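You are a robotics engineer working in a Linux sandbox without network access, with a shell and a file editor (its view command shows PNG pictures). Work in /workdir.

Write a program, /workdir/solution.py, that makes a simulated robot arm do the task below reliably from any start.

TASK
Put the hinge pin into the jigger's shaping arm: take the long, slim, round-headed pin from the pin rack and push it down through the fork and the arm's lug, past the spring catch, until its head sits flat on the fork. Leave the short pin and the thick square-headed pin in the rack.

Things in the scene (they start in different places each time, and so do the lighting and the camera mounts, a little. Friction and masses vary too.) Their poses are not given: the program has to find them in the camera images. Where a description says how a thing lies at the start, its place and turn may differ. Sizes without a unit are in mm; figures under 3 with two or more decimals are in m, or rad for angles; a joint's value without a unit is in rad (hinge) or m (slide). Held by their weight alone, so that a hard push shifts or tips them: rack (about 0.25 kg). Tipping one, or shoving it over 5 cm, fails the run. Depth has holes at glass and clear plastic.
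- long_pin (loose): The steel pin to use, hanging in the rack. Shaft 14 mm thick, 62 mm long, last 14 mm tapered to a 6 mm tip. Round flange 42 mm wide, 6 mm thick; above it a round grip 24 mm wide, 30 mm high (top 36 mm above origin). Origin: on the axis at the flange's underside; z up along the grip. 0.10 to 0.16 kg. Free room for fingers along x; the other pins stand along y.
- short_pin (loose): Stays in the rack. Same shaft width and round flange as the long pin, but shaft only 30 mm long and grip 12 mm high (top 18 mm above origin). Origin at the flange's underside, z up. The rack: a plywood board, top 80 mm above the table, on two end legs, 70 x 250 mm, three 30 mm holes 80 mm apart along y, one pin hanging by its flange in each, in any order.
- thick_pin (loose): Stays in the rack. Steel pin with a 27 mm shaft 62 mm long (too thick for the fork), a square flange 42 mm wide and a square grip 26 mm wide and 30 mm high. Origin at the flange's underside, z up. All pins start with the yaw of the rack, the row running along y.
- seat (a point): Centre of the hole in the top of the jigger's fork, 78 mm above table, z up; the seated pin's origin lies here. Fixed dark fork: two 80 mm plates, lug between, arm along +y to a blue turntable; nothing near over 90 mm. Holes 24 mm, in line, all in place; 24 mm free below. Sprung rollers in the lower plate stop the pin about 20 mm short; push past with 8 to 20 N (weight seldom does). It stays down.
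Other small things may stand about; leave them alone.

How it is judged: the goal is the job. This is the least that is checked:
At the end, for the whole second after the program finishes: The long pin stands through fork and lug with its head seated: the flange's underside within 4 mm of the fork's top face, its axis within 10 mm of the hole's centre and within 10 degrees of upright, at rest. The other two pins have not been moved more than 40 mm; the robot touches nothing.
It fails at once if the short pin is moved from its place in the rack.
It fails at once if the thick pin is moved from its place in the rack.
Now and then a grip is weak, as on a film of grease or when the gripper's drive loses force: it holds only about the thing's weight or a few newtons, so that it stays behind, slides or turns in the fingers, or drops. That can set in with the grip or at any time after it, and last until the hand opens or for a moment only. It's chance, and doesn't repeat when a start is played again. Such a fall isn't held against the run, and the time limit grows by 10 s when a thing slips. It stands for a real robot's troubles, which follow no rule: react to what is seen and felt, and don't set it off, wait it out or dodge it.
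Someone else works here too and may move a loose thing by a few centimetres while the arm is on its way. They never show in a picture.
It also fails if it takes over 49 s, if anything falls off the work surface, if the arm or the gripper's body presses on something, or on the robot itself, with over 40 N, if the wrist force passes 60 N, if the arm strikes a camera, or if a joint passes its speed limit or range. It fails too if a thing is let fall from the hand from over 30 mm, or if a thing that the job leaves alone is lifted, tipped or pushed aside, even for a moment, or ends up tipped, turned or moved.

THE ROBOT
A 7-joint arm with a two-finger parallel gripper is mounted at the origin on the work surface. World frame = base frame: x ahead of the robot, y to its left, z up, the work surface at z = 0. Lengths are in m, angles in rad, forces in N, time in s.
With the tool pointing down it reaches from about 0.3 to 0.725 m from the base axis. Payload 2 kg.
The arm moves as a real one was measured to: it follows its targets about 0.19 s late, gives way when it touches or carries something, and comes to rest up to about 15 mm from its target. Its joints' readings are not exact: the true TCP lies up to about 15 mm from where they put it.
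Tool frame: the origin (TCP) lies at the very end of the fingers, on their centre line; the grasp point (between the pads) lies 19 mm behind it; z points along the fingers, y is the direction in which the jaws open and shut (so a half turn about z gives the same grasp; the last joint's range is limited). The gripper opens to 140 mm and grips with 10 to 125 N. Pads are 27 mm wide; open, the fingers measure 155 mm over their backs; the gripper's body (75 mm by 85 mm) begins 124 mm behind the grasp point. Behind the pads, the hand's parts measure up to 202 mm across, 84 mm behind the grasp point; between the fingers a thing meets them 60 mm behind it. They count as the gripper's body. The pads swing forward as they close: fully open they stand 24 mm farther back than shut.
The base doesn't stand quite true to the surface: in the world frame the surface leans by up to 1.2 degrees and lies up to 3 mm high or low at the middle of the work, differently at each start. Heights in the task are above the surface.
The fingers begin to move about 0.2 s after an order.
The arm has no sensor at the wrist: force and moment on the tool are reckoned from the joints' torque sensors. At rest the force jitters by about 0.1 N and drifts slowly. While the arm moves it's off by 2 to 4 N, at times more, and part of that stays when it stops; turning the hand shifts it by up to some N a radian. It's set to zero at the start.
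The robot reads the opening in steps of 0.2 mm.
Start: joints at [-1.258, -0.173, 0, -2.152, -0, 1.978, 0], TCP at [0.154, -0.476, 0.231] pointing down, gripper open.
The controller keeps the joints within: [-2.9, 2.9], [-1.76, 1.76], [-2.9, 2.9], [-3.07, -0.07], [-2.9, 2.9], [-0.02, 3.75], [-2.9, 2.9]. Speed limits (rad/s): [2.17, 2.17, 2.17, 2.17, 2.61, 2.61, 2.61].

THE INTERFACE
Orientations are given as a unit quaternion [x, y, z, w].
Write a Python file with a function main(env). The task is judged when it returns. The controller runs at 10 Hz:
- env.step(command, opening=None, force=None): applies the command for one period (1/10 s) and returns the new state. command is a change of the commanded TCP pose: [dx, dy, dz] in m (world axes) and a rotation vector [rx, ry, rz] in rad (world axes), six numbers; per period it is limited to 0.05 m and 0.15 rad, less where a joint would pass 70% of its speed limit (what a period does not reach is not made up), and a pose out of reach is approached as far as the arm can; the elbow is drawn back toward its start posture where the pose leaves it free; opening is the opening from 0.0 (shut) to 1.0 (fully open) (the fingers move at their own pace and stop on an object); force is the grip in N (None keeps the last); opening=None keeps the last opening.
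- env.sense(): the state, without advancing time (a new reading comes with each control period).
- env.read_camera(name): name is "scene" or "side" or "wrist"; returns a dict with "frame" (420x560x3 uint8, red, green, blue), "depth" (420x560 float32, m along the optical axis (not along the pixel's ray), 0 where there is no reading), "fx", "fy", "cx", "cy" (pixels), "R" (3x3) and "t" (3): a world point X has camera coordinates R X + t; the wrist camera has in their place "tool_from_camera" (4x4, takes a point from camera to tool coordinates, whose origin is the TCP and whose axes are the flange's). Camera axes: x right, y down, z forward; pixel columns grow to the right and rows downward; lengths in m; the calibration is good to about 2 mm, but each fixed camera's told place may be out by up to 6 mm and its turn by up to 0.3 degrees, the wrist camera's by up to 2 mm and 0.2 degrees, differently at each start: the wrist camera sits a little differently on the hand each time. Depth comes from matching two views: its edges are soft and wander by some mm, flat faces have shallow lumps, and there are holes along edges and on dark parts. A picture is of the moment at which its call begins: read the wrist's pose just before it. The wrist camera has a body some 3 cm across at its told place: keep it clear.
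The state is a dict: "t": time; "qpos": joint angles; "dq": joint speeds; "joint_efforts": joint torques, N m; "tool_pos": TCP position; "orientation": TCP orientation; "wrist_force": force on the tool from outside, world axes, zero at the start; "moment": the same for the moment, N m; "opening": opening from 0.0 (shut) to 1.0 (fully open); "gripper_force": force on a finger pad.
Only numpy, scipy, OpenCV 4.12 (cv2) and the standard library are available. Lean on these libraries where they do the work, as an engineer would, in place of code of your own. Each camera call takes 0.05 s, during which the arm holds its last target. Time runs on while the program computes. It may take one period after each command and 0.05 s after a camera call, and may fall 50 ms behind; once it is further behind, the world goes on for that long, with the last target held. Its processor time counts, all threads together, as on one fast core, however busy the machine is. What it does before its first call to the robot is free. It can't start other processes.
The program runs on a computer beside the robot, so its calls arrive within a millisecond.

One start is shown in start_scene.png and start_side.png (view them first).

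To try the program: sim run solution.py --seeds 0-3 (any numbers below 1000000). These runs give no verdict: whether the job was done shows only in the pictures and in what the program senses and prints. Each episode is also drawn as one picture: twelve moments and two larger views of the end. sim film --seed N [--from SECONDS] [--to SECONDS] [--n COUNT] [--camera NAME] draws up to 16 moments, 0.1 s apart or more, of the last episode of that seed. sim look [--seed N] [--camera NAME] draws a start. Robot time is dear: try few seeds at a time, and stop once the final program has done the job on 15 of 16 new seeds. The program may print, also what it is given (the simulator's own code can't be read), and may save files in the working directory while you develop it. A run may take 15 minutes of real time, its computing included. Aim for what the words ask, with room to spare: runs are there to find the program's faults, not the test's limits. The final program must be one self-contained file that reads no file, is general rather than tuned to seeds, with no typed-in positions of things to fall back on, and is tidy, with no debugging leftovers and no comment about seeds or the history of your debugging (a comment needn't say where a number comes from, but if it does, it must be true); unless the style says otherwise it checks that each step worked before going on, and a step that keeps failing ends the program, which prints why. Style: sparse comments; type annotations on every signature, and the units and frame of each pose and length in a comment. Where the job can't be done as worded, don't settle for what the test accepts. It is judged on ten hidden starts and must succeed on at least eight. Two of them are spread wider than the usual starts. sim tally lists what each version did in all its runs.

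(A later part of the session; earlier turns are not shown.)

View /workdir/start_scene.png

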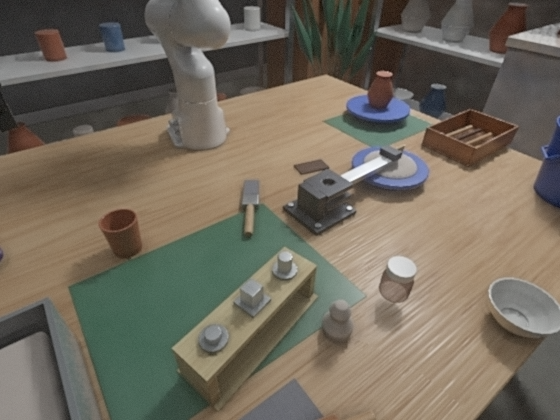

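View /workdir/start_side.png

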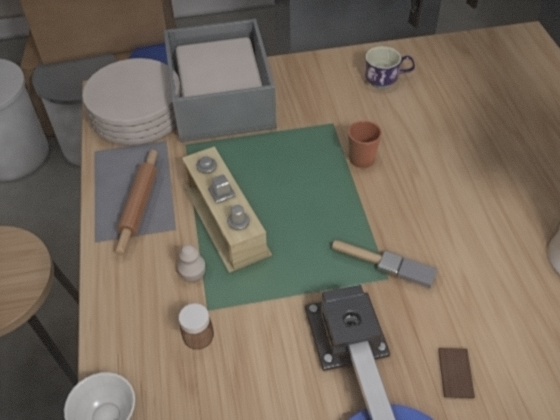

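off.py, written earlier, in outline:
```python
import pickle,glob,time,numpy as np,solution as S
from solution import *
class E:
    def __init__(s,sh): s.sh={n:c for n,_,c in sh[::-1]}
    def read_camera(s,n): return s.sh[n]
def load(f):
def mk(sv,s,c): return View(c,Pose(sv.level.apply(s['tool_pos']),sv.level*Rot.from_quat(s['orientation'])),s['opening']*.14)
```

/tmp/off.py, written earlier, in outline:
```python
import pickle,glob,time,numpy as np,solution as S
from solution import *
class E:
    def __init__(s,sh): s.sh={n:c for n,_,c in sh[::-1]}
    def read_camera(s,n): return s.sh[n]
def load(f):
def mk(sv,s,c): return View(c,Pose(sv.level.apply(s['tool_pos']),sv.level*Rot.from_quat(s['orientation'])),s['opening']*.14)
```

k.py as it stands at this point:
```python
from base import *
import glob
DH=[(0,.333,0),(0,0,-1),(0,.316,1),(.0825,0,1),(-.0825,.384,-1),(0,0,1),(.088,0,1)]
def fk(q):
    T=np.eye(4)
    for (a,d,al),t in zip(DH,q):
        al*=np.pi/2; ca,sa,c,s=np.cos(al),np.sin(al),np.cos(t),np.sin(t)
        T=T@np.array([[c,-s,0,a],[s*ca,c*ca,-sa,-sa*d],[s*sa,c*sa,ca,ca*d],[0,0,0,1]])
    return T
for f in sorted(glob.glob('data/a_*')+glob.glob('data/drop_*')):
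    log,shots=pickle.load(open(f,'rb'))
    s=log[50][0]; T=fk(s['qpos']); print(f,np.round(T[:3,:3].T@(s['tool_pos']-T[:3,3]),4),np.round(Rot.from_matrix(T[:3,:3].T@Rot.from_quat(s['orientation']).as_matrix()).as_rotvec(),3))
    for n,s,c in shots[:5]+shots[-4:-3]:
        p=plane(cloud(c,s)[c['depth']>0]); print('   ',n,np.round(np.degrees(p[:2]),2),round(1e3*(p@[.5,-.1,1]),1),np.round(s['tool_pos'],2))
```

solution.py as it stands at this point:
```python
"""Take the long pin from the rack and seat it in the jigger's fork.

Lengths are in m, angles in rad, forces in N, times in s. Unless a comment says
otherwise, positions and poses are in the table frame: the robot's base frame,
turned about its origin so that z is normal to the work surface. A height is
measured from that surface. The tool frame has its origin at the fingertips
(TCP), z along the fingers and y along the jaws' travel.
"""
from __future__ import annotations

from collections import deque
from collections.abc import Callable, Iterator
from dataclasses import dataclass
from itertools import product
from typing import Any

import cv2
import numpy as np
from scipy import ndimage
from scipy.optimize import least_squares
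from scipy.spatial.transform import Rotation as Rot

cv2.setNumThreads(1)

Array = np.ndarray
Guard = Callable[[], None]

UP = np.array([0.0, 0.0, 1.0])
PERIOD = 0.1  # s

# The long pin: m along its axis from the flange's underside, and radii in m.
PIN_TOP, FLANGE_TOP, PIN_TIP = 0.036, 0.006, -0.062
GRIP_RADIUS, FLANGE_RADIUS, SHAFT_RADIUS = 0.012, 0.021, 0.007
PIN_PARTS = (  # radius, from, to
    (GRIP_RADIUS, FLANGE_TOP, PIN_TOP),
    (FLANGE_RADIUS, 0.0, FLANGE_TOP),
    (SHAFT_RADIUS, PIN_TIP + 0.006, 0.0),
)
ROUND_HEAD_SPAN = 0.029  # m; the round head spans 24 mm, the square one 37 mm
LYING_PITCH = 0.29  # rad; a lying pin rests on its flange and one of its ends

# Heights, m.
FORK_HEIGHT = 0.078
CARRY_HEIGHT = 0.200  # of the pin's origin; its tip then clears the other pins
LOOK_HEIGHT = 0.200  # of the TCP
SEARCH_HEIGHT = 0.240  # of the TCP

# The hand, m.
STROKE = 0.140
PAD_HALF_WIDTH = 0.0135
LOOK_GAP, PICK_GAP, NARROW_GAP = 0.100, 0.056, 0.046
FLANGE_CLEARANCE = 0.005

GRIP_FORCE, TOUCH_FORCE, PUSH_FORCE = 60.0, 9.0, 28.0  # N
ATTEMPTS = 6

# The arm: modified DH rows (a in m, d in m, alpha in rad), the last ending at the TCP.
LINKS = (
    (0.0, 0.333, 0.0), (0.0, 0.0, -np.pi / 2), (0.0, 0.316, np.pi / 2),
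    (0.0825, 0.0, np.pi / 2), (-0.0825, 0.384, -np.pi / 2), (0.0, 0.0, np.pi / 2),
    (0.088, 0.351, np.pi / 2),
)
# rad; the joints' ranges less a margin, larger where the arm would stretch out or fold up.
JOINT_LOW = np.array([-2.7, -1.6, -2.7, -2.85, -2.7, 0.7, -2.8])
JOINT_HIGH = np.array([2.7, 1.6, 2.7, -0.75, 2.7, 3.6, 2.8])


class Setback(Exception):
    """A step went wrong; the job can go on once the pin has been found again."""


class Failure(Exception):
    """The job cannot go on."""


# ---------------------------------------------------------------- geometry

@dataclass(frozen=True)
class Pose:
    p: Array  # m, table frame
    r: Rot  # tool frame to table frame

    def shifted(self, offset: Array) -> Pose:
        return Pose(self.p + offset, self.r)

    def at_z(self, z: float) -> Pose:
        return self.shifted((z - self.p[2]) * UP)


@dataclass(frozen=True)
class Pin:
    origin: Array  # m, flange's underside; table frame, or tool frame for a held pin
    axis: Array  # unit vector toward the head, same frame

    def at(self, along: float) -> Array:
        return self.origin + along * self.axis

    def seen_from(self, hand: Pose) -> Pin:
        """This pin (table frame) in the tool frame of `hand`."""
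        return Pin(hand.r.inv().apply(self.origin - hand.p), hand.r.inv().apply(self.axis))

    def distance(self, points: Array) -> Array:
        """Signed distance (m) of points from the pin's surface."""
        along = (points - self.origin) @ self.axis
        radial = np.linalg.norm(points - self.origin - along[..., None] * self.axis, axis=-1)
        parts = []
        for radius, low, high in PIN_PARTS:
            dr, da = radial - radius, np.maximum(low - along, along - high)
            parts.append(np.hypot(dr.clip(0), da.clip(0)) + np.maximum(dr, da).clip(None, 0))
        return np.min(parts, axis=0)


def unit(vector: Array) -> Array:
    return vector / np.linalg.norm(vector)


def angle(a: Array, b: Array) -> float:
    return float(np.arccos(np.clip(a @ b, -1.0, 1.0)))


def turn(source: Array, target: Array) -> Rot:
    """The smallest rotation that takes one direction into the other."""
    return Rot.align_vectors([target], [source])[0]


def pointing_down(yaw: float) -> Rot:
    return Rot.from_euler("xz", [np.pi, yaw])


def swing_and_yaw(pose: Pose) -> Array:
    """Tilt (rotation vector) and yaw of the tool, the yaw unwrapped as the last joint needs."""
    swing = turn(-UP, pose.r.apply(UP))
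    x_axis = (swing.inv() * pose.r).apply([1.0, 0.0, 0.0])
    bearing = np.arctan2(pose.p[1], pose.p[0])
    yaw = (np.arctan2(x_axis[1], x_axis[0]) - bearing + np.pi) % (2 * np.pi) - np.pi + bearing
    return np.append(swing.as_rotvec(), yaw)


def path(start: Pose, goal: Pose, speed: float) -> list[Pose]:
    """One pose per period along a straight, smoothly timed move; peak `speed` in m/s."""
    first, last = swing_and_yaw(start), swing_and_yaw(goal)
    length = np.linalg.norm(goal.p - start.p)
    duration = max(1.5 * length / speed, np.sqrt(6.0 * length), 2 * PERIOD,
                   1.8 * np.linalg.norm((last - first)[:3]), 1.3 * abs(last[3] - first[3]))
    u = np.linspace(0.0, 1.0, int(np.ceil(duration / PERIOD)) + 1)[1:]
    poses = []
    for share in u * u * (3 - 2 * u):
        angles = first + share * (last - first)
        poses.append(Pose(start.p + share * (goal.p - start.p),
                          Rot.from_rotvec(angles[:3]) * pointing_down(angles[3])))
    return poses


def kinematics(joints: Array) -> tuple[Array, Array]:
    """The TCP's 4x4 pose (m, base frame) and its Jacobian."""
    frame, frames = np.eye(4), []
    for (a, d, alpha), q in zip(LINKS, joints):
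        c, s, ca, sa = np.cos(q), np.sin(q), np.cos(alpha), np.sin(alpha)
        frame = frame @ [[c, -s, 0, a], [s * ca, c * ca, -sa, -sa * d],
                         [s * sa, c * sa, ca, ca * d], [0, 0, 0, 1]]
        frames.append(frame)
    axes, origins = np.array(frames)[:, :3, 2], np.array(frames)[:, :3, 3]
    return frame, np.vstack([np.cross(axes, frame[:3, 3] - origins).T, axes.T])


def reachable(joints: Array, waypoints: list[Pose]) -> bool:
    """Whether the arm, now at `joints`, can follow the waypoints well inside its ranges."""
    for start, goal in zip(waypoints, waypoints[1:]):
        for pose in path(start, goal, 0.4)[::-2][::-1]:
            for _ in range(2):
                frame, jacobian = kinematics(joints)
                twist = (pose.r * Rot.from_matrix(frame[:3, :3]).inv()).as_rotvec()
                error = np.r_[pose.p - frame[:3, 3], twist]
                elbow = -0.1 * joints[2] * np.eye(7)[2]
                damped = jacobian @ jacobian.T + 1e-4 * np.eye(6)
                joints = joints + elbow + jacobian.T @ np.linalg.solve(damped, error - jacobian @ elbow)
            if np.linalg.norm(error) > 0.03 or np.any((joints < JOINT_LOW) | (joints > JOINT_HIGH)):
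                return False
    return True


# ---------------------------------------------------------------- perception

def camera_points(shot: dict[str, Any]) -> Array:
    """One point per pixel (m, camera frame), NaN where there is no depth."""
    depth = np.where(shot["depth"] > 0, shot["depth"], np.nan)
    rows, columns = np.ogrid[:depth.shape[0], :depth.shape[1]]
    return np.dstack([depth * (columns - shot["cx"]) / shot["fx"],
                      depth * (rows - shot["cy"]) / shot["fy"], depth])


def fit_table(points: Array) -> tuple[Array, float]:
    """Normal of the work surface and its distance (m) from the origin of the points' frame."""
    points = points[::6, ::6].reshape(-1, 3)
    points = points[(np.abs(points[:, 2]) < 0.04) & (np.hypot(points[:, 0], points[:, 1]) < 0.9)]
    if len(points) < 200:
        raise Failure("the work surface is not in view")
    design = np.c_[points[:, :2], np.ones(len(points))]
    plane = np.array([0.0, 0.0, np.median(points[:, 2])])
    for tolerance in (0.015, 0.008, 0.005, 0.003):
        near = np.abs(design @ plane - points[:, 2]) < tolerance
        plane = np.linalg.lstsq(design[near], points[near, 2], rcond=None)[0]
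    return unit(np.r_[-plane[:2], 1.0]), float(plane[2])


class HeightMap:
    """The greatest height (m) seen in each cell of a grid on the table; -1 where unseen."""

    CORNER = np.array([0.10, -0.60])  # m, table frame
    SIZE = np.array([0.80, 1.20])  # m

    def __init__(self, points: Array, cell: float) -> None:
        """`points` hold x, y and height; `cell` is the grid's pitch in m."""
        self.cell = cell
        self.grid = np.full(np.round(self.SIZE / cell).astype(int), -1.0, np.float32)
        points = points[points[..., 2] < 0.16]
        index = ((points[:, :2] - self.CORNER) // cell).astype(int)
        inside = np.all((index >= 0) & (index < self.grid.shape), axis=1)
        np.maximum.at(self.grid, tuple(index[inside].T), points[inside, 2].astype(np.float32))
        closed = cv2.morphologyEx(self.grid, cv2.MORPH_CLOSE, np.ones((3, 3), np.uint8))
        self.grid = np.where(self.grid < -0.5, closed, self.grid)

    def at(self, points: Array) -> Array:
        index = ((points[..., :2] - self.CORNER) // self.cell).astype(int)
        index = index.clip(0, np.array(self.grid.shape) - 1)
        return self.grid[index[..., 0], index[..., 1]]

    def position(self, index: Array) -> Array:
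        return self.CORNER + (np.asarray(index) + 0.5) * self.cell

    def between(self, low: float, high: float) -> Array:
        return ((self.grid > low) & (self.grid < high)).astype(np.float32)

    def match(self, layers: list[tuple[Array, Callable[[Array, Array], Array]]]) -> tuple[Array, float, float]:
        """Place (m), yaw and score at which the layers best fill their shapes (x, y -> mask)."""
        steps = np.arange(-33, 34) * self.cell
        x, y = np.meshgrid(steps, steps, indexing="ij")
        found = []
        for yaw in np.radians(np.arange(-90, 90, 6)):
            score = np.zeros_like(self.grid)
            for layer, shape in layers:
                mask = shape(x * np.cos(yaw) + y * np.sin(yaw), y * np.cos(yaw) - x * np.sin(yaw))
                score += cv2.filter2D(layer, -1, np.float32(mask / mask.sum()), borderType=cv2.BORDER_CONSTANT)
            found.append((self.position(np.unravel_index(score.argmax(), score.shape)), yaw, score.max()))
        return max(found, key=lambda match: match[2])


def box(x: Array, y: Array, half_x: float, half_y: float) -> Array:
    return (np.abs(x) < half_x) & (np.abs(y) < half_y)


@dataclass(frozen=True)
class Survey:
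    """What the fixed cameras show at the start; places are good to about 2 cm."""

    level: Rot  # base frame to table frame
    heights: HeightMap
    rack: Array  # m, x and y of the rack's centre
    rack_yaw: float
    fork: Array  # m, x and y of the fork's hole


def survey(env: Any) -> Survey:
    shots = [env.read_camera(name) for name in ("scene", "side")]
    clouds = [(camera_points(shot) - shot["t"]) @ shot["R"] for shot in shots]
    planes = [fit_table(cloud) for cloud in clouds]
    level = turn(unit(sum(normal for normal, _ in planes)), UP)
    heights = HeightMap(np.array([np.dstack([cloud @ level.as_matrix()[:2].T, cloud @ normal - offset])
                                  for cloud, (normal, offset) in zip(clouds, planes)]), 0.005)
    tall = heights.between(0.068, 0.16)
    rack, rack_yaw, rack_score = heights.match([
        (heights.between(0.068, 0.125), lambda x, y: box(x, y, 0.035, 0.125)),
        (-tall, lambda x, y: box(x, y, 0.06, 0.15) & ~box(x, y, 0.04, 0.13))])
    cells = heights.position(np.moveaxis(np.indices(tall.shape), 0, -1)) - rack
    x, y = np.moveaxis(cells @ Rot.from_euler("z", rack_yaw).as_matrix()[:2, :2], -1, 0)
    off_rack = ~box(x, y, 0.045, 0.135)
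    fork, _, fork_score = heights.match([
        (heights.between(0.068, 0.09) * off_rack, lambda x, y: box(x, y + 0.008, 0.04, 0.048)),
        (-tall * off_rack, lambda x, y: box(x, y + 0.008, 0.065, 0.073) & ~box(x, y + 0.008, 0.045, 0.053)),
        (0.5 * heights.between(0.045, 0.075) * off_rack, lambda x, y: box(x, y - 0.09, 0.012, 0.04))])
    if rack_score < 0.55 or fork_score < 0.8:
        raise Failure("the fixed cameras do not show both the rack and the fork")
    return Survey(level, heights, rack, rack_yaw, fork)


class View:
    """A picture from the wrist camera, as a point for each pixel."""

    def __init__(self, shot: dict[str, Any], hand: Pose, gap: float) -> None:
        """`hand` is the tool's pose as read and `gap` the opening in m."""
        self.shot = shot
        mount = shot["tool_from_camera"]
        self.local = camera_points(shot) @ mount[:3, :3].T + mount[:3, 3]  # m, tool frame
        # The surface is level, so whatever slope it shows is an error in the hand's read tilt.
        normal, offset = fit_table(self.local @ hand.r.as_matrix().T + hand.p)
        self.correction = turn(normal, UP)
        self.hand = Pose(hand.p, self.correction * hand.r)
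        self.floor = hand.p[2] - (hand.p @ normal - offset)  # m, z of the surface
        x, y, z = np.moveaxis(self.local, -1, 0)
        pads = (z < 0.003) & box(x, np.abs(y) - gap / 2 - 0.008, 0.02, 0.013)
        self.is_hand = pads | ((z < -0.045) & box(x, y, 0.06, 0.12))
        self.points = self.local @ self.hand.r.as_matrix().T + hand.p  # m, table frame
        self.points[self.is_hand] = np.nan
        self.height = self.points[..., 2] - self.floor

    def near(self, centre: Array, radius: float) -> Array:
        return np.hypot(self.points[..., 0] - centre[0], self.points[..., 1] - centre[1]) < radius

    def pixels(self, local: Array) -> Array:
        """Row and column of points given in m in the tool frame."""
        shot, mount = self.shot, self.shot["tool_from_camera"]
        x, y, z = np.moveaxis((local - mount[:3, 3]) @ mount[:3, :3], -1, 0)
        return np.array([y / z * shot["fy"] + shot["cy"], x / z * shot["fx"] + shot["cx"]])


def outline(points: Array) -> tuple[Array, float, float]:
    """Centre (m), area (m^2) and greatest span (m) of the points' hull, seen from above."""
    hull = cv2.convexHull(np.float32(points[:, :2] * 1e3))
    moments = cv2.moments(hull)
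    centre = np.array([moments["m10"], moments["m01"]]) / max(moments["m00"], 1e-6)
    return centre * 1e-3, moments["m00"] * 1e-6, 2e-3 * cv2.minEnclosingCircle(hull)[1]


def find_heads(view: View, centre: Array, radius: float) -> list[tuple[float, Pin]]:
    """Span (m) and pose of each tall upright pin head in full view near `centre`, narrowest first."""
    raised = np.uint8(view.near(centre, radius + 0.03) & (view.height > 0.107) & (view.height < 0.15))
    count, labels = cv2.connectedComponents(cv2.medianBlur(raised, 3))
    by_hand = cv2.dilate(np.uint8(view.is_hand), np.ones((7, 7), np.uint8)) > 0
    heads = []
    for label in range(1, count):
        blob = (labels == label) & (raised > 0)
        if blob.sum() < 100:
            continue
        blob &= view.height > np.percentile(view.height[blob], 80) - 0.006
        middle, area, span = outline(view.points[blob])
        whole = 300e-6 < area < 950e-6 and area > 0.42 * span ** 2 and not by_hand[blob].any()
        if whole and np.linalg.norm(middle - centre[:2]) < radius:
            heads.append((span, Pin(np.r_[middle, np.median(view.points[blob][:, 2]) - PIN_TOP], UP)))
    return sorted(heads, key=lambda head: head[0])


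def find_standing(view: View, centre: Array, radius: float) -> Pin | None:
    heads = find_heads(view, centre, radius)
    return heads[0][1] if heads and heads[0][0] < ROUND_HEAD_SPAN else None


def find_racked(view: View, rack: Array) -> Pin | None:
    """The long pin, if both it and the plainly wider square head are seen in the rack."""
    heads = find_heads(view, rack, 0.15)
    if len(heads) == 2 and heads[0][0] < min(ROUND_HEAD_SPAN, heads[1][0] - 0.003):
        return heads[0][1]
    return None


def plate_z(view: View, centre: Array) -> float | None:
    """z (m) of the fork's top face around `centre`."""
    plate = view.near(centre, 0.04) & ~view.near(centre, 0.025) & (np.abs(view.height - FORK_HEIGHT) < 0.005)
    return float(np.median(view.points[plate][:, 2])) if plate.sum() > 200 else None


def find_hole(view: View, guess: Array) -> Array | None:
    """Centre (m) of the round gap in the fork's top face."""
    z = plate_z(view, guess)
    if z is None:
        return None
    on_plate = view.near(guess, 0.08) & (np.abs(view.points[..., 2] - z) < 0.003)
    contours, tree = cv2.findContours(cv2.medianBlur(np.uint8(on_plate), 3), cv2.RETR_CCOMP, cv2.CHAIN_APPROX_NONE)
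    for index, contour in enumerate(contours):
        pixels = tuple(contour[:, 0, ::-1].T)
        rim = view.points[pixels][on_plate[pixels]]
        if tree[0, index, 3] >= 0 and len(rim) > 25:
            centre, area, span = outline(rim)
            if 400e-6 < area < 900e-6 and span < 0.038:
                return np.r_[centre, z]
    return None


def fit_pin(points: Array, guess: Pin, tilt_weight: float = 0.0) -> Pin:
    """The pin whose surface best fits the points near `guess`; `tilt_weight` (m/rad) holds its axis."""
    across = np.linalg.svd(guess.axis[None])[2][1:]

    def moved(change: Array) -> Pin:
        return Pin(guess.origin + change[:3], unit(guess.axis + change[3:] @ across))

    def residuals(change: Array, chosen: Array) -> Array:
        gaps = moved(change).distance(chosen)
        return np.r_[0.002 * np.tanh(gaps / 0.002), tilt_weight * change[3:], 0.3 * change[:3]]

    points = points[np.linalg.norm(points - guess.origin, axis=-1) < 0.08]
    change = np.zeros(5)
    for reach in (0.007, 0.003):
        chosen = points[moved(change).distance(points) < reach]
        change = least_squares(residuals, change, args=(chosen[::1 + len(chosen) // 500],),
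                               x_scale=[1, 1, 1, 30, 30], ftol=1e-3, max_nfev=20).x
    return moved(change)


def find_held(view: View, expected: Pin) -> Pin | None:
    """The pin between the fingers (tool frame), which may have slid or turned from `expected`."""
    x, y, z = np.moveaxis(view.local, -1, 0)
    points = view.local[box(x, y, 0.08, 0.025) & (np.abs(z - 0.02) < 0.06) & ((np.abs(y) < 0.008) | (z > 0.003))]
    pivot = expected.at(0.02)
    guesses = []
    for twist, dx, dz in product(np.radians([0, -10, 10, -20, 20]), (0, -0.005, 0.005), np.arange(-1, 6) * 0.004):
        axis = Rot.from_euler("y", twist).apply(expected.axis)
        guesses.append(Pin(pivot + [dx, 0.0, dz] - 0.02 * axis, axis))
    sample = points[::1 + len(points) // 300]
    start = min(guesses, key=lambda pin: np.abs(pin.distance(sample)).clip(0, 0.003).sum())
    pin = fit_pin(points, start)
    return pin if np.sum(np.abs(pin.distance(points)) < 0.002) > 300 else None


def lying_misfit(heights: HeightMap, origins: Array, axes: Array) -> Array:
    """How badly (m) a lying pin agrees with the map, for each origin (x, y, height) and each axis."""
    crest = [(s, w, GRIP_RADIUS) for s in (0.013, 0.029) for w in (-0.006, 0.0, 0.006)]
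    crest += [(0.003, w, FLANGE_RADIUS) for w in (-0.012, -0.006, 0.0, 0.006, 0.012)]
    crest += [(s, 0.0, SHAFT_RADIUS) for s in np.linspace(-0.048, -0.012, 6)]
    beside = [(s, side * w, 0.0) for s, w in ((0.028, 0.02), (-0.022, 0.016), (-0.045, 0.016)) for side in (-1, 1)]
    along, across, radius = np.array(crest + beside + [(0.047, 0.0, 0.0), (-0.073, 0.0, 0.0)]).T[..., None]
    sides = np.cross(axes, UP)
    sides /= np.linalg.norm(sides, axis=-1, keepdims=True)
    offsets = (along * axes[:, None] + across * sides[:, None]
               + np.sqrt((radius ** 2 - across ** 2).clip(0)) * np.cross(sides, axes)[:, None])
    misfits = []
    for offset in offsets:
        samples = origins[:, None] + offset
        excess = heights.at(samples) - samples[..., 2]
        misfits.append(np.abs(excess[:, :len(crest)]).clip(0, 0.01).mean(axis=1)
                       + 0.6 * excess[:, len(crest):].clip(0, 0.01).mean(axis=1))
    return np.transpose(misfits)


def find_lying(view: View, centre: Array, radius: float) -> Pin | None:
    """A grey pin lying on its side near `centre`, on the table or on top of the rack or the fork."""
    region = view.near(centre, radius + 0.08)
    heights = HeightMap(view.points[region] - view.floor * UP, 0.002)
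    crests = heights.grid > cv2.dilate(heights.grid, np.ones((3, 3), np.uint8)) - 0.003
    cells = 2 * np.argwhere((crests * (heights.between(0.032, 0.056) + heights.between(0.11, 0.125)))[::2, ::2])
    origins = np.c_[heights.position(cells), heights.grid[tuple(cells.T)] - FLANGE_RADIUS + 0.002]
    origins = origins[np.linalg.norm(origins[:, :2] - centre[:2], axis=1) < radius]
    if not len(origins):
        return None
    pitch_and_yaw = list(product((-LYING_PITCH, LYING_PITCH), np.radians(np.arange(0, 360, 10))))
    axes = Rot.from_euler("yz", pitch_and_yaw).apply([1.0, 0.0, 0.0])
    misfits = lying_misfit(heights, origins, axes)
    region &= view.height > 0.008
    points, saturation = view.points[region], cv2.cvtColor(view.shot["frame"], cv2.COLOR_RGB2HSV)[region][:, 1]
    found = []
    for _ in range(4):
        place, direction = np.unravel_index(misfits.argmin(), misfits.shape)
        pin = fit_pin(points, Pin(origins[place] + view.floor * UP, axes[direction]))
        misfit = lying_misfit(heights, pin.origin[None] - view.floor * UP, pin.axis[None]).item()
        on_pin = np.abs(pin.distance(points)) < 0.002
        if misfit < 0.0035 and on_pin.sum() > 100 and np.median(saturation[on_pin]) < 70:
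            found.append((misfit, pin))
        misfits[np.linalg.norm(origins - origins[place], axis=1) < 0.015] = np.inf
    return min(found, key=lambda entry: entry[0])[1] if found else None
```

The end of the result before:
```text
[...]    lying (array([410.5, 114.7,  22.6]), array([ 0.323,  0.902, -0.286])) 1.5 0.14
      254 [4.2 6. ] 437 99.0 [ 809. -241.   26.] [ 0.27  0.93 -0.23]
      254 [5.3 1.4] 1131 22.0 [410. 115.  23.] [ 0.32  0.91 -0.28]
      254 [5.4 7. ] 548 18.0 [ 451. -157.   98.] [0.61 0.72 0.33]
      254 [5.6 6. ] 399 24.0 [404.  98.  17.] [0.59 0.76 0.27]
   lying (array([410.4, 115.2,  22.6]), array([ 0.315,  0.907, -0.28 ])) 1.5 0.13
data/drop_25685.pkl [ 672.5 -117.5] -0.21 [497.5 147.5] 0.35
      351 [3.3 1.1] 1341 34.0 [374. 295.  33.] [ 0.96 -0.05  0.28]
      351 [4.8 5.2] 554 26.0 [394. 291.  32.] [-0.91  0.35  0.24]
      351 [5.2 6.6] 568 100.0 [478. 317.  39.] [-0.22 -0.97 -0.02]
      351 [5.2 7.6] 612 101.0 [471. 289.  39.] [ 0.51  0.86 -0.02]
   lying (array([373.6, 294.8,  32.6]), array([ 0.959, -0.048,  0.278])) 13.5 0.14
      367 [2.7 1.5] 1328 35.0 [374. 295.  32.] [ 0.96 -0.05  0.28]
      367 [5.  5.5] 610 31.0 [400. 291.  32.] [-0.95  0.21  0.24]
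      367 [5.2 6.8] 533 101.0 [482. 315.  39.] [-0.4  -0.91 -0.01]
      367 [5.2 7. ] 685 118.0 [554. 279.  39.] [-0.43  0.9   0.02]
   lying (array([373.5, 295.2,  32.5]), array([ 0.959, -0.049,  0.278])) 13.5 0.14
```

```bash
cd /workdir; python3 - <<'E'
s=open('solution.py').read()
i=s.index('    region = view.near(centre, radius + 0.08)'); j=s.index("    if not len(origins)")
s=s[:i]+'''    region = view.near(centre, radius + 0.08)
    heights = HeightMap(view.points[region] - view.floor * UP, 0.002)
    grey = cv2.cvtColor(cv2.blur(view.shot["frame"], (3, 3)), cv2.COLOR_RGB2HSV)[..., 1] < 75
    bumps = HeightMap(view.points[grey & view.near(centre, radius)] - view.floor * UP, 0.004)
    origins = np.vstack([np.insert(bumps.position(np.argwhere(bumps.between(low + 0.029, low + 0.046))),
                                   2, low + 0.02, axis=1) for low in (0.0, 0.008, FORK_HEIGHT)])
'''+s[j:]
s=s.replace('''    region &= view.height > 0.008
    points, saturation = view.points[region], cv2.cvtColor(view.shot["frame"], cv2.COLOR_RGB2HSV)[region][:, 1]
''','''    points = view.points[region & grey & (view.height > 0.008)]
''').replace('''        on_pin = np.abs(pin.distance(points)) < 0.002
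        if misfit < 0.0035 and on_pin.sum() > 100 and np.median(saturation[on_pin]) < 70:''','''        if misfit < 0.0035:''')
s=s.replace("for reach in (0.007, 0.003):","for reach in (0.007, 0.005, 0.003):")
open('solution.py','w').write(s)
E
sed 's/^        if misfit < 0.0035/        print("     ",len(origins),np.round([misfits.min()*1e3,misfit*1e3],1),np.round(pin.origin*1e3),np.round(pin.axis,2))\n&/' solution.py > /tmp/solution.py; OMP_NUM_THREADS=1 python3 /tmp/off.py | grep -e drop -e lying -e '^      '
```

```text
data/drop_19466.pkl [ 552.5 -167.5] -0.31 [637.5 102.5] 0.32
      922 [2.6 2.2] [438. -63.  22.] [0.81 0.52 0.28]
      922 [4.7 5.5] [461. -53.  22.] [-0.95 -0.24  0.22]
      922 [5.3 7.9] [899.  75.  29.] [ 0.93 -0.25  0.26]
      922 [5.6 7. ] [ 581. -100.  100.] [0.57 0.74 0.36]
   lying (array([438.3, -62.7,  21.9]), array([0.811, 0.516, 0.277])) 3.0 0.16
      953 [2.8 2.6] [438. -62.  22.] [0.81 0.51 0.28]
      953 [4.7 5.4] [462. -51.  22.] [-0.9  -0.38  0.22]
      953 [5.5 6.9] [ 582. -106.  101.] [-0.76  0.62 -0.21]
      953 [ 5.9 10.5] [898.  83.  33.] [ 0.95 -0.13  0.29]
   lying (array([437.9, -62.5,  21.7]), array([0.81 , 0.515, 0.283])) 3.0 0.18
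data/drop_22771.pkl [ 422.5 -167.5] -0.31 [552.5  67.5] 0.32
      768 [2.8 2. ] [408.  25.  11.] [ 0.5   0.82 -0.29]
      768 [5.2 5.9] [391.  11.   9.] [0.57 0.79 0.24]
      768 [5.3 9.2] [ 807. -254.    9.] [-0.25  0.96 -0.15]
      768 [5.4 5.8] [450. -97.  87.] [0.7  0.67 0.24]
   lying (array([407.6,  25.5,  10.7]), array([ 0.499,  0.818, -0.287])) -9.8 0.14
      810 [3.1 2.4] [408.  25.  11.] [ 0.51  0.81 -0.28]
      810 [5.5 6.6] [398.  10.   8.] [0.68 0.69 0.24]
      810 [5.5 5.2] [416.  33.  10.] [-0.46 -0.89 -0.  ]
      810 [5.6 6. ] [451. -98.  90.] [0.75 0.58 0.32]
   lying (array([408.2,  24.7,  10.5]), array([ 0.512,  0.814, -0.276])) -9.7 0.15
data/drop_22950.pkl [ 547.5 -182.5] -0.21 [592.5  82.5] 0.32
      920 [2.8 1.6] [ 399. -174.   26.] [0.7  0.67 0.25]
      920 [5.5 6.2] [ 423. -155.   26.] [-0.83 -0.52  0.18]
      920 [5.9 6.4] [ 558. -189.  103.] [-0.49  0.83  0.25]
      920 [6.2 7.7] [ 405. -156.   33.] [ 0.38 -0.87 -0.3 ]
   lying (array([ 398.7, -174.2,   25.5]), array([0.701, 0.667, 0.253])) 6.9 0.17
      858 [2.4 1.8] [ 399. -175.   26.] [0.71 0.65 0.27]
      858 [5.4 5.8] [ 422. -157.   26.] [-0.82 -0.53  0.23]
      858 [5.6 7. ] [ 557. -186.  105.] [0.54 0.73 0.41]
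      858 [6.2 8.9] [866. 111.  40.] [-0.95  0.28 -0.15]
   lying (array([ 399. , -174.5,   26. ]), array([0.707, 0.654, 0.27 ])) 7.0 0.15
data/drop_25062.pkl [ 507.5 -187.5] -0.1 [552.5 132.5] 0.31
      1001 [1.7 2.6] [549. -55.  20.] [ 0.95  0.16 -0.28]
      1001 [5.5 5.9] [ 513. -198.   97.] [ 0.9  -0.07  0.44]
      1001 [5.7 9.3] [874. 186.  25.] [-0.95 -0.11  0.3 ]
      1001 [5.7 8.9] [894.  96.  19.] [-0.97 -0.06 -0.25]
   lying (array([548.8, -55. ,  19.9]), array([ 0.947,  0.161, -0.279])) -1.1 0.14
      1054 [2.8 2.8] [548. -55.  20.] [ 0.94  0.19 -0.28]
      1054 [5.3 6.7] [ 515. -198.   99.] [-0.43  0.84  0.33]
      1054 [5.7 5.9] [895.  92.  19.] [ 0.95 -0.11  0.28]
      1054 [5.8 6.9] [ 509. -220.   97.] [0.18 0.93 0.31]
   lying (array([548.1, -54.8,  20. ]), array([ 0.942,  0.192, -0.276])) -1.1 0.17
data/drop_25354.pkl [ 442.5 -152.5] -0.1 [532.5 167.5] 0.33
      840 [1.5 1.3] [411. 115.  23.] [ 0.32  0.9  -0.28]
      840 [5.4 7.1] [ 452. -156.  103.] [-0.64 -0.54 -0.56]
      840 [5.6 6.4] [399.  88.  25.] [-0.43 -0.89 -0.17]
      840 [5.8 5. ] [416. 124.  21.] [-0.34 -0.94  0.01]
   lying (array([410.8, 114.8,  22.5]), array([ 0.318,  0.905, -0.283])) 1.5 0.19
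      873 [1.4 1.4] [410. 115.  23.] [ 0.31  0.9  -0.29]
      873 [5.4 6.6] [ 447. -159.   99.] [-0.19  0.86  0.47]
      873 [5.7 6.4] [399.  97.  19.] [0.5  0.8  0.34]
      873 [5.9 6.1] [ 816. -240.   18.] [-0.2  -0.98  0.02]
   lying (array([410.4, 114.9,  22.5]), array([ 0.313,  0.905, -0.288])) 1.5 0.17
data/drop_25685.pkl [ 672.5 -117.5] -0.21 [497.5 147.5] 0.32
      1111 [1.7 1. ] [373. 295.  33.] [ 0.96 -0.05  0.28]
      1111 [4.9 5.9] [399. 293.  32.] [-0.94  0.07  0.33]
      1111 [5.3 7.3] [479. 308.  37.] [-0.52 -0.7   0.49]
      1111 [5.7 6.9] [537. 300.  33.] [ 0.47 -0.87  0.13]
   lying (array([373.5, 294.8,  32.6]), array([ 0.959, -0.053,  0.278])) 13.5 0.15
      1114 [1.9 3.2] [379. 295.  34.] [ 0.96 -0.05  0.28]
      1114 [4.9 5.5] [400. 292.  32.] [-0.95  0.16  0.26]
      1114 [5.5 9.1] [493. 316.  34.] [-0.5  -0.86 -0.06]
      1114 [ 5.8 11.2] [900.  64.  40.] [-0.78  0.62  0.08]
   lying (array([379. , 295. ,  34.1]), array([ 0.96 , -0.052,  0.276])) 13.5 0.17
```

```bash
cd /workdir; sed -i 's/axis=1) < 0.015\] = np.inf/axis=1) < 0.005] = np.inf/' solution.py; cat >> solution.py <<'E'


# ---------------------------------------------------------------- planning

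def hand_points(gap: float, camera: Array) -> Array:
    """Points (m, tool frame) filling the pads' sweep, the links, body, wrist and camera."""
    blocks = (  # centre, half size, spacing
        ((0.0, (gap + 0.04) / 4, -0.031), (PAD_HALF_WIDTH + 0.001, gap / 4 + 0.001, 0.031), 0.006),
        ((0.0, -(gap + 0.04) / 4, -0.031), (PAD_HALF_WIDTH + 0.001, gap / 4 + 0.001, 0.031), 0.006),
        ((0.0, 0.0, -0.1), (0.025, 0.072, 0.042), 0.012),
        ((0.0, 0.0, -0.19), (0.05, 0.055, 0.055), 0.025),
        ((0.0, 0.0, -0.33), (0.085, 0.085, 0.09), 0.04),
        (camera, (0.03, 0.03, 0.03), 0.02),
    )
    return np.vstack([
        np.add(centre, list(product(*(np.linspace(-h, h, int(2 * h / spacing) + 2) for h in half))))
        for centre, half, spacing in blocks])


class Obstacles:
    """Everything but the long pin, from a wrist view and, where that is blind, from the survey."""

    def __init__(self, view: View, pin: Pin, surveyed: HeightMap) -> None:
        around = view.near(pin.origin, 0.08)
        on_pin = np.zeros(around.shape, np.uint8)
        on_pin[around] = pin.distance(view.points[around]) < 0.003
        others = cv2.dilate(on_pin, np.ones((7, 7), np.uint8)) == 0
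        self.seen = HeightMap(view.points[others] - view.floor * UP, 0.003)
        self.surveyed, self.floor = surveyed, view.floor
        self.hand = hand_points(NARROW_GAP, view.shot["tool_from_camera"][:3, 3])

    def height(self, points: Array) -> Array:
        seen, surveyed = self.seen.at(points), self.surveyed.at(points)
        return np.where(seen > -0.5, seen, np.where(surveyed > 0.03, surveyed, 0.0))

    def clearance(self, hand: Pose) -> float:
        """Least height (m) of any part of the hand over what lies below it."""
        points = hand.r.apply(self.hand) + hand.p
        return float(np.min(points[:, 2] - self.floor - self.height(points)))


def backed_off(hand: Pose, distance: float) -> Pose:
    return hand.shifted(hand.r.apply([0.0, 0.0, -distance]))


def slanted_grasps(pin: Pin) -> Iterator[tuple[float, Pose]]:
    """Cost and pose of the grasps of a lying pin's head from which it can be turned upright."""
    jaws = unit(np.cross(pin.axis, UP))
    below = np.cross(pin.axis, jaws)
    for slant, depth, side in product(np.radians(np.arange(30, 71, 5)), (0.008, 0.005, 0.002), (-1, 1)):
        fingers = np.sin(slant) * below - np.cos(slant) * pin.axis
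        r = Rot.from_matrix(np.c_[np.cross(side * jaws, fingers), side * jaws, fingers])
        camera_over_pin = r.apply([1.0, 0.0, 0.0]) @ pin.axis > 0
        tilt = angle(fingers, -UP)
        # A camera on the shaft's side ends up low, and must still look down on the fork's hole.
        if tilt < np.radians(56) and (not camera_over_pin or slant < np.radians(46)):
            p = pin.at(FLANGE_TOP + 0.004 + PAD_HALF_WIDTH * np.sin(slant)) + depth * below
            yield slant ** 2 + tilt ** 2 - 60 * depth, Pose(p, r)


def holding_upright(held: Pin, r: Rot, origin: Array) -> Pose:
    """The hand pose nearest to `r` that stands the held pin (tool frame) upright at `origin`."""
    r = turn(r.apply(held.axis), UP) * r
    return Pose(origin - r.apply(held.origin), r)


def with_clear_view(view: View, hand: Pose, target: Array) -> Pose:
    """`hand`, moved sideways just far enough that neither it nor its load hides `target`."""
    hidden = cv2.dilate(np.uint8(view.is_hand | (view.height > 0.125)), np.ones((5, 5), np.uint8))
    bearings = np.linspace(0.0, 2 * np.pi, 24)
    ring = target + 0.03 * np.c_[np.cos(bearings), np.sin(bearings), np.zeros(24)]
    disc = np.vstack([ring, (ring + target) / 2])
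    steps = np.arange(-15, 16) * 0.01
    for offset in sorted(product(steps, steps, [0.0]), key=np.linalg.norm):
        pixels = view.pixels(hand.r.inv().apply(disc - hand.p - offset))
        if not ndimage.map_coordinates(hidden, pixels, order=0, cval=1).any():
            return hand.shifted(np.array(offset))
    raise Failure("the hand hides the fork from every side")


# ---------------------------------------------------------------- motion

class Arm:
    """Follows reference poses, trimming away the offset that friction and load leave."""

    def __init__(self, env: Any, level: Rot) -> None:
        self.env, self.level = env, level
        self.state = env.sense()
        self.tilt_error = Rot.identity()  # from the read to the true orientation
        self.resynchronise()

    def resynchronise(self) -> None:
        """Take the present pose as the commanded one."""
        self.command = Pose(self.pose.p, self.tilt_error.inv() * self.pose.r)
        self.references = deque([self.pose] * 3, maxlen=3)  # the arm lags two periods
        self.trim = np.zeros(6)  # m and rad

    @property
    def pose(self) -> Pose:
        return Pose(self.level.apply(self.state["tool_pos"]),
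                    self.tilt_error * self.level * Rot.from_quat(self.state["orientation"]))

    @property
    def reference(self) -> Pose:
        return self.references[-1]

    @property
    def force(self) -> Array:
        """N, on the tool, table frame."""
        return self.level.apply(self.state["wrist_force"])

    @property
    def gap(self) -> float:
        """m between the pads."""
        return self.state["opening"] * STROKE

    def error(self, goal: Pose) -> Array:
        return np.r_[goal.p - self.pose.p, (goal.r * self.pose.r.inv()).as_rotvec()]

    def step(self, reference: Pose, gap: float | None = None, trimming: bool = True) -> None:
        command = Pose(reference.p + self.trim[:3],
                       self.tilt_error.inv() * Rot.from_rotvec(self.trim[3:]) * reference.r)
        change = self.level.inv().apply([command.p - self.command.p, (command.r * self.command.r.inv()).as_rotvec()])
        self.state = self.env.step(change.ravel(), opening=None if gap is None else gap / STROKE, force=GRIP_FORCE)
        self.command = command
        self.references.append(reference)
        if trimming:
            due = self.references[0]
            slow = np.linalg.norm(reference.p - due.p) < 0.02 and (reference.r * due.r.inv()).magnitude() < 0.06
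            limits = np.repeat([0.006, 0.02], 3)
            self.trim += np.repeat([0.3, 0.2], 3) * (1.0 if slow else 0.25) * self.error(due).clip(-limits, limits)

    def move(self, goal: Pose, speed: float = 0.35, gap: float | None = None,
             guard: Guard | None = None, trimming: bool = True) -> None:
        for pose in path(self.reference, goal, speed):
            self.step(pose, gap, trimming)
            if guard:
                guard()

    def settle(self, tolerance: float, guard: Guard | None = None) -> None:
        """Wait until the TCP rests within `tolerance` (m) of the reference, or as near as it gets."""
        goal = self.reference
        for count in range(10):
            before = self.pose.p
            self.step(goal)
            if guard:
                guard()
            if count and max(np.linalg.norm(self.pose.p - at) for at in (goal.p, before)) < tolerance:
                return
        if np.linalg.norm(self.pose.p - goal.p) > 0.02:
            # The controller has cut some commands short, and does not make up for that.
            self.resynchronise()
            self.move(goal, 0.2, guard=guard)
            for _ in range(5):
                self.step(goal)
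            if np.linalg.norm(self.pose.p - goal.p) > 0.02:
                raise Failure("the arm does not reach its target")

    def halt(self) -> None:
        """Bring the reference back to where the hand is, which also takes the load off a contact."""
        self.move(self.pose, trimming=False)
        self.step(self.reference, trimming=False)

    def set_gap(self, gap: float) -> None:
        for _ in range(5):
            self.step(self.reference, gap, trimming=False)

    def look(self) -> View:
        self.state = self.env.sense()
        view = View(self.env.read_camera("wrist"), self.pose, self.gap)
        self.tilt_error = view.correction * self.tilt_error
        return view

    def can_follow(self, *waypoints: Pose) -> bool:
        return reachable(np.array(self.state["qpos"]), [self.pose, *waypoints])

    def touch_guard(self) -> Guard:
        """A guard that stops the arm when the force on the tool departs from its present value."""
        unloaded = self.force

        def guard() -> None:
            if np.linalg.norm(self.force - unloaded) > TOUCH_FORCE:
                self.halt()
                raise Setback("the hand touched something")
        return guard


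# ---------------------------------------------------------------- the job

class Job:
    def __init__(self, env: Any) -> None:
        self.scene = survey(env)
        self.arm = Arm(env, self.scene.level)
        self.floor = float(self.arm.look().floor)  # m, z of the surface
        self.seat = np.r_[self.scene.fork, self.floor + FORK_HEIGHT]  # m, centre of the fork's hole
        self.rack = self.scene.rack  # m, x and y
        self.regrips = 0
        yaws = (self.scene.rack_yaw - np.pi / 2, self.scene.rack_yaw + np.pi / 2)
        self.down = min(map(pointing_down, yaws), key=lambda r: (r * self.arm.pose.r.inv()).magnitude())

    def run(self) -> None:
        places = [self.rack]
        for _ in range(ATTEMPTS):
            pin, view = self.find_pin(places)
            if self.is_seated(pin, view):
                print("The long pin is seated in the fork.")
                return
            try:
                self.advance(pin, view)
            except Setback as setback:
                print(f"Setback at {self.arm.state['t']:.1f} s: {setback}.")
                self.withdraw()
            places = [self.arm.pose.p[:2], self.rack, self.seat[:2]]
        raise Failure(f"the pin is not seated after {ATTEMPTS} attempts")

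    def advance(self, pin: Pin, view: View) -> None:
        """Bring the pin, wherever it is, as far toward its seat as one grip allows."""
        standing = pin.axis[2] > 0.9
        if standing and self.in_fork(pin):
            self.grip_standing(pin)
            self.push(PUSH_FORCE)
        else:
            held = self.take_from_rack(pin) if standing else self.take_lying(pin, view)
            held = self.insert(held)
            # A slanted hand would twist under the full push; it only stands the pin on the catch.
            if angle(held.axis, -UP) < 0.3:
                self.push(PUSH_FORCE)
        self.withdraw()

    def in_fork(self, pin: Pin) -> bool:
        return bool(np.linalg.norm(pin.origin[:2] - self.seat[:2]) < 0.025)

    def is_seated(self, pin: Pin, view: View) -> bool:
        z = plate_z(view, pin.origin)
        return pin.axis[2] > 0.9 and self.in_fork(pin) and z is not None and abs(pin.origin[2] - z) < 0.002

    # Finding the pin

    def look_from_above(self, place: Array, height: float, back: float) -> View:
        """Look down on `place` (x, y), from `height`, the TCP `back` (m) away from the camera's side."""
        target = place[:2] + self.down.apply([back, 0.0, 0.0])[:2]
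        reach = np.linalg.norm(target)
        goal = Pose(np.r_[target * np.clip(reach, 0.36, 0.70) / reach, self.floor + height], self.down)
        self.arm.move(goal, 0.45, LOOK_GAP)
        self.arm.settle(0.01)
        view = self.arm.look()
        self.floor = view.floor
        return view

    def search_views(self, places: list[Array]) -> Iterator[View]:
        if np.linalg.norm(self.arm.pose.p[:2] - places[0]) < 0.05 and self.arm.pose.r.apply(UP)[2] < -0.95:
            yield self.arm.look()
        for place in places:
            yield self.look_from_above(place, LOOK_HEIGHT, 0.025)
        for place, dx in product((self.seat[:2], self.rack), (-0.14, 0.14)):
            yield self.look_from_above(place + [dx, 0.0], SEARCH_HEIGHT, 0.025)

    def find_pin(self, places: list[Array]) -> tuple[Pin, View]:
        for view in self.search_views(places):
            pin = (find_standing(view, self.seat, 0.025) or find_racked(view, self.rack)
                   or find_lying(view, view.hand.p, 0.35))
            if pin:
                return pin, view
        raise Failure("the long pin is nowhere to be seen")

    # Taking the pin

    def check_hold(self) -> None:
        if not 0.015 < self.arm.gap < 0.030:
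            raise Setback("the pin's head is not between the fingers")

    def grip(self, pin: Pin) -> Pin:
        """Close the hand on `pin` and return it in the tool frame."""
        held = pin.seen_from(self.arm.pose)
        self.arm.set_gap(0.0)
        self.check_hold()
        return Pin(held.origin * [1, 0, 1], unit(held.axis * [1, 0, 1]))

    def track_standing(self, pin: Pin) -> Pin:
        for _ in range(3):
            found = find_standing(self.arm.look(), pin.origin, 0.06)
            if found:
                return found
        raise Setback("the pin is no longer where it was seen")

    def grip_standing(self, pin: Pin) -> Pin:
        arm = self.arm
        for _ in range(4):
            above = Pose(pin.at(PIN_TOP + 0.022), self.down)
            arm.move(above, gap=PICK_GAP + 0.01)
            arm.settle(0.004)
            pin = self.track_standing(pin)
            if np.linalg.norm(pin.origin[:2] - arm.pose.p[:2]) > 0.012:
                continue
            guard = arm.touch_guard()
            arm.move(Pose(pin.at(FLANGE_TOP + FLANGE_CLEARANCE), self.down), 0.1, PICK_GAP, guard)
            arm.settle(0.003, guard)
            pin = self.track_standing(pin)
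            if np.linalg.norm(pin.at(FLANGE_TOP + FLANGE_CLEARANCE) - arm.pose.p) < 0.005:
                return self.grip(pin)
            arm.move(arm.reference.at_z(above.p[2]))
        raise Setback("the hand could not be brought around the pin")

    def measure_held(self, expected: Pin) -> tuple[Pin, View]:
        for _ in range(3):
            self.check_hold()
            view = self.arm.look()
            held = find_held(view, expected)
            if held:
                return held, view
        raise Failure("something is between the fingers, but it does not look like the pin")

    def take_from_rack(self, pin: Pin) -> Pin:
        """Lift the pin out; if the grip proves weak on the way up, hang it back to grip afresh."""
        arm = self.arm
        held = self.grip_standing(pin)
        gripped = arm.pose
        home = gripped.p + gripped.r.apply(held.origin)
        arm.move(arm.reference.shifted((self.floor + CARRY_HEIGHT - home[2]) * UP), 0.25, guard=self.check_hold)
        arm.step(arm.reference)
        now, _ = self.measure_held(held)
        slid = np.linalg.norm(now.at(PIN_TIP) - held.at(PIN_TIP)) > 0.008
        if (slid or arm.state["gripper_force"] < GRIP_FORCE / 2) and self.regrips < 2:
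            self.regrips += 1
            self.lower(holding_upright(now, gripped.r, home + 0.004 * UP), 0.2)
            raise Setback("the grip was weak, so the pin was hung back")
        return now

    def take_lying(self, pin: Pin, view: View) -> Pin:
        arm = self.arm
        view = self.look_from_above(pin.origin, LOOK_HEIGHT - 0.03, 0.06)
        pin = self.track_lying(pin, view)
        grasp = self.choose_grasp(slanted_grasps(pin), Obstacles(view, pin, self.scene.heights))
        if grasp is None:
            raise Failure("the fallen pin lies where the hand cannot take it")
        held = self.grip_lying(pin, grasp)
        return self.measure_held(held)[0]

    def track_lying(self, pin: Pin, view: View) -> Pin:
        found = find_lying(view, pin.origin, 0.05)
        if found is None:
            raise Setback("the fallen pin is no longer where it was seen")
        return found

    def way_to(self, grasp: Pose) -> list[Pose]:
        near = backed_off(grasp, 0.045)
        return [near.at_z(self.floor + 0.16), near, grasp]

    def choose_grasp(self, grasps: Iterator[tuple[float, Pose]], obstacles: Obstacles) -> Pose | None:
        yaw = swing_and_yaw(self.arm.pose)[3]
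        for _, grasp in sorted(grasps, key=lambda g: g[0] + 0.15 * abs(swing_and_yaw(g[1])[3] - yaw)):
            sweep = (backed_off(grasp, distance) for distance in np.linspace(0.0, 0.045, 4))
            if all(obstacles.clearance(pose) > 0.001 for pose in sweep) and self.arm.can_follow(*self.way_to(grasp)):
                return grasp
        return None

    def grip_lying(self, pin: Pin, grasp: Pose) -> Pin:
        """Take the pin with `grasp` and lift it to carrying height."""
        arm = self.arm
        high, near, _ = self.way_to(grasp)
        arm.move(high, gap=NARROW_GAP)
        arm.step(high)
        guard = arm.touch_guard()
        arm.move(near, 0.2, guard=guard)
        arm.settle(0.003, guard)
        view = arm.look()
        now = self.track_lying(pin, view)
        if angle(now.axis, pin.axis) > 0.2 or np.linalg.norm(now.origin - pin.origin) > 0.02:
            raise Setback("the fallen pin has moved")
        guard = arm.touch_guard()
        arm.move(grasp.shifted(now.at(0.015) - pin.at(0.015)), 0.07, guard=guard)
        arm.settle(0.002, guard)
        held = self.grip(now)
        arm.move(arm.reference.at_z(self.floor + CARRY_HEIGHT), 0.25, guard=self.check_hold)
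        return held

    # Putting the pin in

    def carry(self, held: Pin) -> Pin:
        """Bring the pin upright over the fork, and measure both it and the hole from there."""
        arm = self.arm
        held, view = self.measure_held(held)
        above = np.r_[self.seat[:2], self.floor + CARRY_HEIGHT]
        upright = holding_upright(held, arm.reference.r, above).r
        if angle(held.axis, -UP) < 0.3:
            choices = [holding_upright(held, self.down, above)]
        else:
            turns = Rot.from_euler("z", sorted(np.radians(np.arange(-160, 181, 20)), key=abs))
            choices = (pose for pose in (holding_upright(held, r * upright, above) for r in turns)
                       if arm.can_follow(with_clear_view(view, pose, self.seat), pose.shifted(-0.11 * UP)))
        pose = next(iter(choices), None)
        if pose is None:
            raise Failure("the arm cannot stand the pin over the fork with this grip")
        for hidden in (0.0, 0.02, 0.04):
            away = with_clear_view(view, pose, self.seat)
            arm.move(away.shifted(hidden * unit(away.p - pose.p + 1e-6) * [1, 1, 0]), guard=self.check_hold)
            arm.settle(0.01, self.check_hold)
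            held, view = self.measure_held(held)
            hole = find_hole(view, self.seat)
            if hole is not None:
                self.seat, self.floor = hole, view.floor
                return held
        raise Failure("the fork's hole cannot be made out")

    def lower(self, goal: Pose, speed: float) -> bool:
        """Lower the held pin to `goal`; False if it meets something on the way."""
        unloaded = self.arm.force
        for pose in path(self.arm.reference, goal, speed) + [goal] * 2:
            self.arm.step(pose)
            self.check_hold()
            if self.arm.force[2] - unloaded[2] > 0.7 * TOUCH_FORCE:
                self.arm.halt()
                return False
        return True

    def insert(self, held: Pin) -> Pin:
        """Put the pin into the hole, down to just above the catch."""
        arm = self.arm
        for sideways in (0.0, 0.0, 0.007, -0.007):
            held = self.carry(held)
            aim = self.seat + sideways * unit(np.cross(arm.pose.r.apply([0.0, 1.0, 0.0]), UP))
            entry = holding_upright(held, arm.reference.r, aim + (0.012 - PIN_TIP) * UP)
            arm.move(entry, 0.2, guard=self.check_hold)
            arm.settle(0.0035, self.check_hold)
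            free = self.lower(entry.shifted(-0.05 * UP), 0.08)
            if free or entry.p[2] - arm.pose.p[2] > 0.035:
                return held
            print("The pin's tip missed the hole.")
            arm.move(arm.reference.at_z(entry.p[2] + 0.045), guard=self.check_hold)
        raise Failure("the pin does not go into the hole")

    def push(self, force: float) -> None:
        """Push down until `force` (N) is held, giving way to side loads, then take the load off."""
        arm = self.arm
        unloaded, pose, loaded = arm.force, arm.reference, 0
        for _ in range(35):
            load = arm.force - unloaded
            loaded = loaded + 1 if load[2] > force else 0
            if loaded == 3 or load[2] > force + 12:
                break
            sideways = 0.0004 * (load[:2] - load[:2].clip(-2.0, 2.0))
            pose = pose.shifted(np.r_[sideways.clip(-0.002, 0.002), -0.004 * np.clip((force + 2 - load[2]) / 8, 0, 1)])
            arm.step(pose, trimming=False)
        arm.halt()

    def withdraw(self) -> None:
        """Let go and back away, until the fingertips are above everything near."""
        arm = self.arm
        slanted = arm.pose.r.apply(UP)[2] > -0.95
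        if arm.gap < NARROW_GAP - 0.005:
            arm.set_gap(NARROW_GAP if slanted else PICK_GAP)
        if slanted:
            arm.move(backed_off(arm.reference, 0.04), 0.2)
        arm.move(arm.reference.at_z(max(arm.reference.p[2], self.floor + 0.17)), 0.25)
        arm.settle(0.01)


def main(env: Any) -> None:
    try:
        Job(env).run()
    except Failure as failure:
        print(f"Stopped: {failure}.")
E
cat > off2.py <<'E'
from off import *
class A: pass
for f in sorted(glob.glob('data/drop_*')):
    sv,W,dt=load(f); s,c=W[-1]; v=mk(sv,s,c); pin=find_lying(v,v.hand.p,.4); ob=Obstacles(v,pin,sv.heights); print(f,pp(pin))
    res={}
    t=time.process_time()
    for cost,g in sorted(slanted_grasps(pin),key=lambda g:g[0]):
        cl=min(ob.clearance(backed_off(g,d)) for d in np.linspace(0,.045,4)); near=backed_off(g,.045)
        rc=reachable(s['qpos'],[v.hand,near.at_z(.16),near,g])
        h=pin.seen_from(g)
        res.setdefault((round(np.degrees(angle(h.axis,-UP))),round(np.degrees(angle(g.r.apply(UP),-UP))),h.axis[0]>0),[]).append((round(cl*1e3),rc))
    print(time.process_time()-t)
    for k in res: print('   ',k,res[k])
E
OMP_NUM_THREADS=1 python3 off2.py
```

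```text
data/drop_19466.pkl (array([438. , -62.4,  21.7]), array([0.808, 0.517, 0.283]))
0.25695099
    (35, 39, np.False_) [(-121, False), (-126, False), (-132, False)]
    (35, 39, np.True_) [(-121, True), (-126, True), (-132, True)]
    (40, 34, np.False_) [(-121, True), (-126, True), (-124, True)]
    (40, 34, np.True_) [(-121, True), (-126, True), (-124, True)]
    (30, 44, np.False_) [(-129, False), (-135, False), (-132, False)]
    (30, 44, np.True_) [(-129, True), (-135, True), (-132, True)]
    (45, 29, np.False_) [(-120, True), (-127, True), (-124, True)]
    (45, 29, np.True_) [(-120, True), (-127, True), (-124, True)]
    (50, 24, np.False_) [(-135, True), (-127, True), (-124, True)]
    (55, 19, np.False_) [(-135, True), (-127, True), (-124, True)]
    (60, 14, np.False_) [(-136, True), (-133, True), (-125, True)]
    (65, 9, np.False_) [(-137, True), (-134, True), (-125, True)]
    (70, 4, np.False_) [(-137, True), (-134, True), (-126, True)]
data/drop_22771.pkl (array([408.2,  24.6,  10.6]), array([ 0.507,  0.815, -0.281]))
0.0747179200000001
    (55, 51, np.False_) [(-43, False), (-40, False), (-37, False)]
    (60, 46, np.False_) [(-33, False), (-29, False), (-27, False)]
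    (65, 41, np.False_) [(-25, True), (-24, True), (-21, True)]
    (70, 36, np.False_) [(-24, True), (-21, True), (-18, True)]
data/drop_22950.pkl (array([ 399.2, -174.6,   26. ]), array([0.684, 0.679, 0.267]))
0.25881693000000006
    (35, 40, np.False_) [(3, True), (6, True), (9, True)]
    (35, 40, np.True_) [(3, True), (6, True), (9, True)]
    (40, 35, np.False_) [(5, True), (8, True), (10, True)]
    (40, 35, np.True_) [(5, True), (8, True), (10, True)]
    (30, 45, np.False_) [(3, True), (5, True), (8, True)]
    (30, 45, np.True_) [(3, True), (5, True), (8, True)]
    (45, 30, np.False_) [(7, True), (9, True), (12, True)]
    (45, 30, np.True_) [(7, True), (9, True), (12, True)]
    (50, 25, np.False_) [(8, True), (10, True), (14, True)]
    (55, 20, np.False_) [(9, True), (12, True), (15, True)]
    (60, 15, np.False_) [(11, True), (13, True), (16, True)]
    (65, 10, np.False_) [(12, True), (15, True), (18, True)]
    (70, 5, np.False_) [(13, True), (16, True), (19, True)]
data/drop_25062.pkl (array([548.7, -54.6,  19.8]), array([ 0.939,  0.197, -0.281]))
0.044048590000000054
    (55, 51, np.False_) [(-76, False), (-73, False), (-70, False)]
    (60, 46, np.False_) [(-64, False), (-62, False), (-50, False)]
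    (65, 41, np.False_) [(-54, False), (-51, False), (-48, False)]
    (70, 36, np.False_) [(-39, False), (-36, False), (-36, False)]
data/drop_25354.pkl (array([410.4, 114.9,  22.5]), array([ 0.309,  0.907, -0.285]))
0.04365640000000015
    (55, 52, np.False_) [(-56, False), (-53, True), (-51, True)]
    (60, 47, np.False_) [(-51, False), (-48, False), (-45, False)]
    (65, 42, np.False_) [(-45, False), (-42, False), (-41, False)]
    (70, 37, np.False_) [(-41, False), (-38, False), (-35, False)]
data/drop_25685.pkl (array([373.6, 295.3,  32.6]), array([ 0.959, -0.047,  0.28 ]))
0.46678998999999965
    (35, 39, np.False_) [(5, True), (8, True), (11, True)]
    (35, 39, np.True_) [(5, True), (8, True), (11, True)]
    (40, 34, np.False_) [(6, True), (9, True), (12, True)]
    (40, 34, np.True_) [(6, True), (9, True), (12, True)]
    (30, 44, np.False_) [(-4, True), (0, True), (3, True)]
    (30, 44, np.True_) [(-4, True), (0, True), (3, True)]
    (45, 29, np.False_) [(8, True), (10, True), (13, True)]
    (45, 29, np.True_) [(8, True), (10, True), (13, True)]
    (50, 24, np.False_) [(10, True), (13, True), (15, True)]
    (55, 19, np.False_) [(11, True), (14, True), (17, True)]
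    (60, 14, np.False_) [(12, True), (15, True), (18, True)]
    (65, 9, np.False_) [(13, True), (17, True), (20, True)]
    (70, 4, np.False_) [(14, True), (17, True), (20, True)]
```

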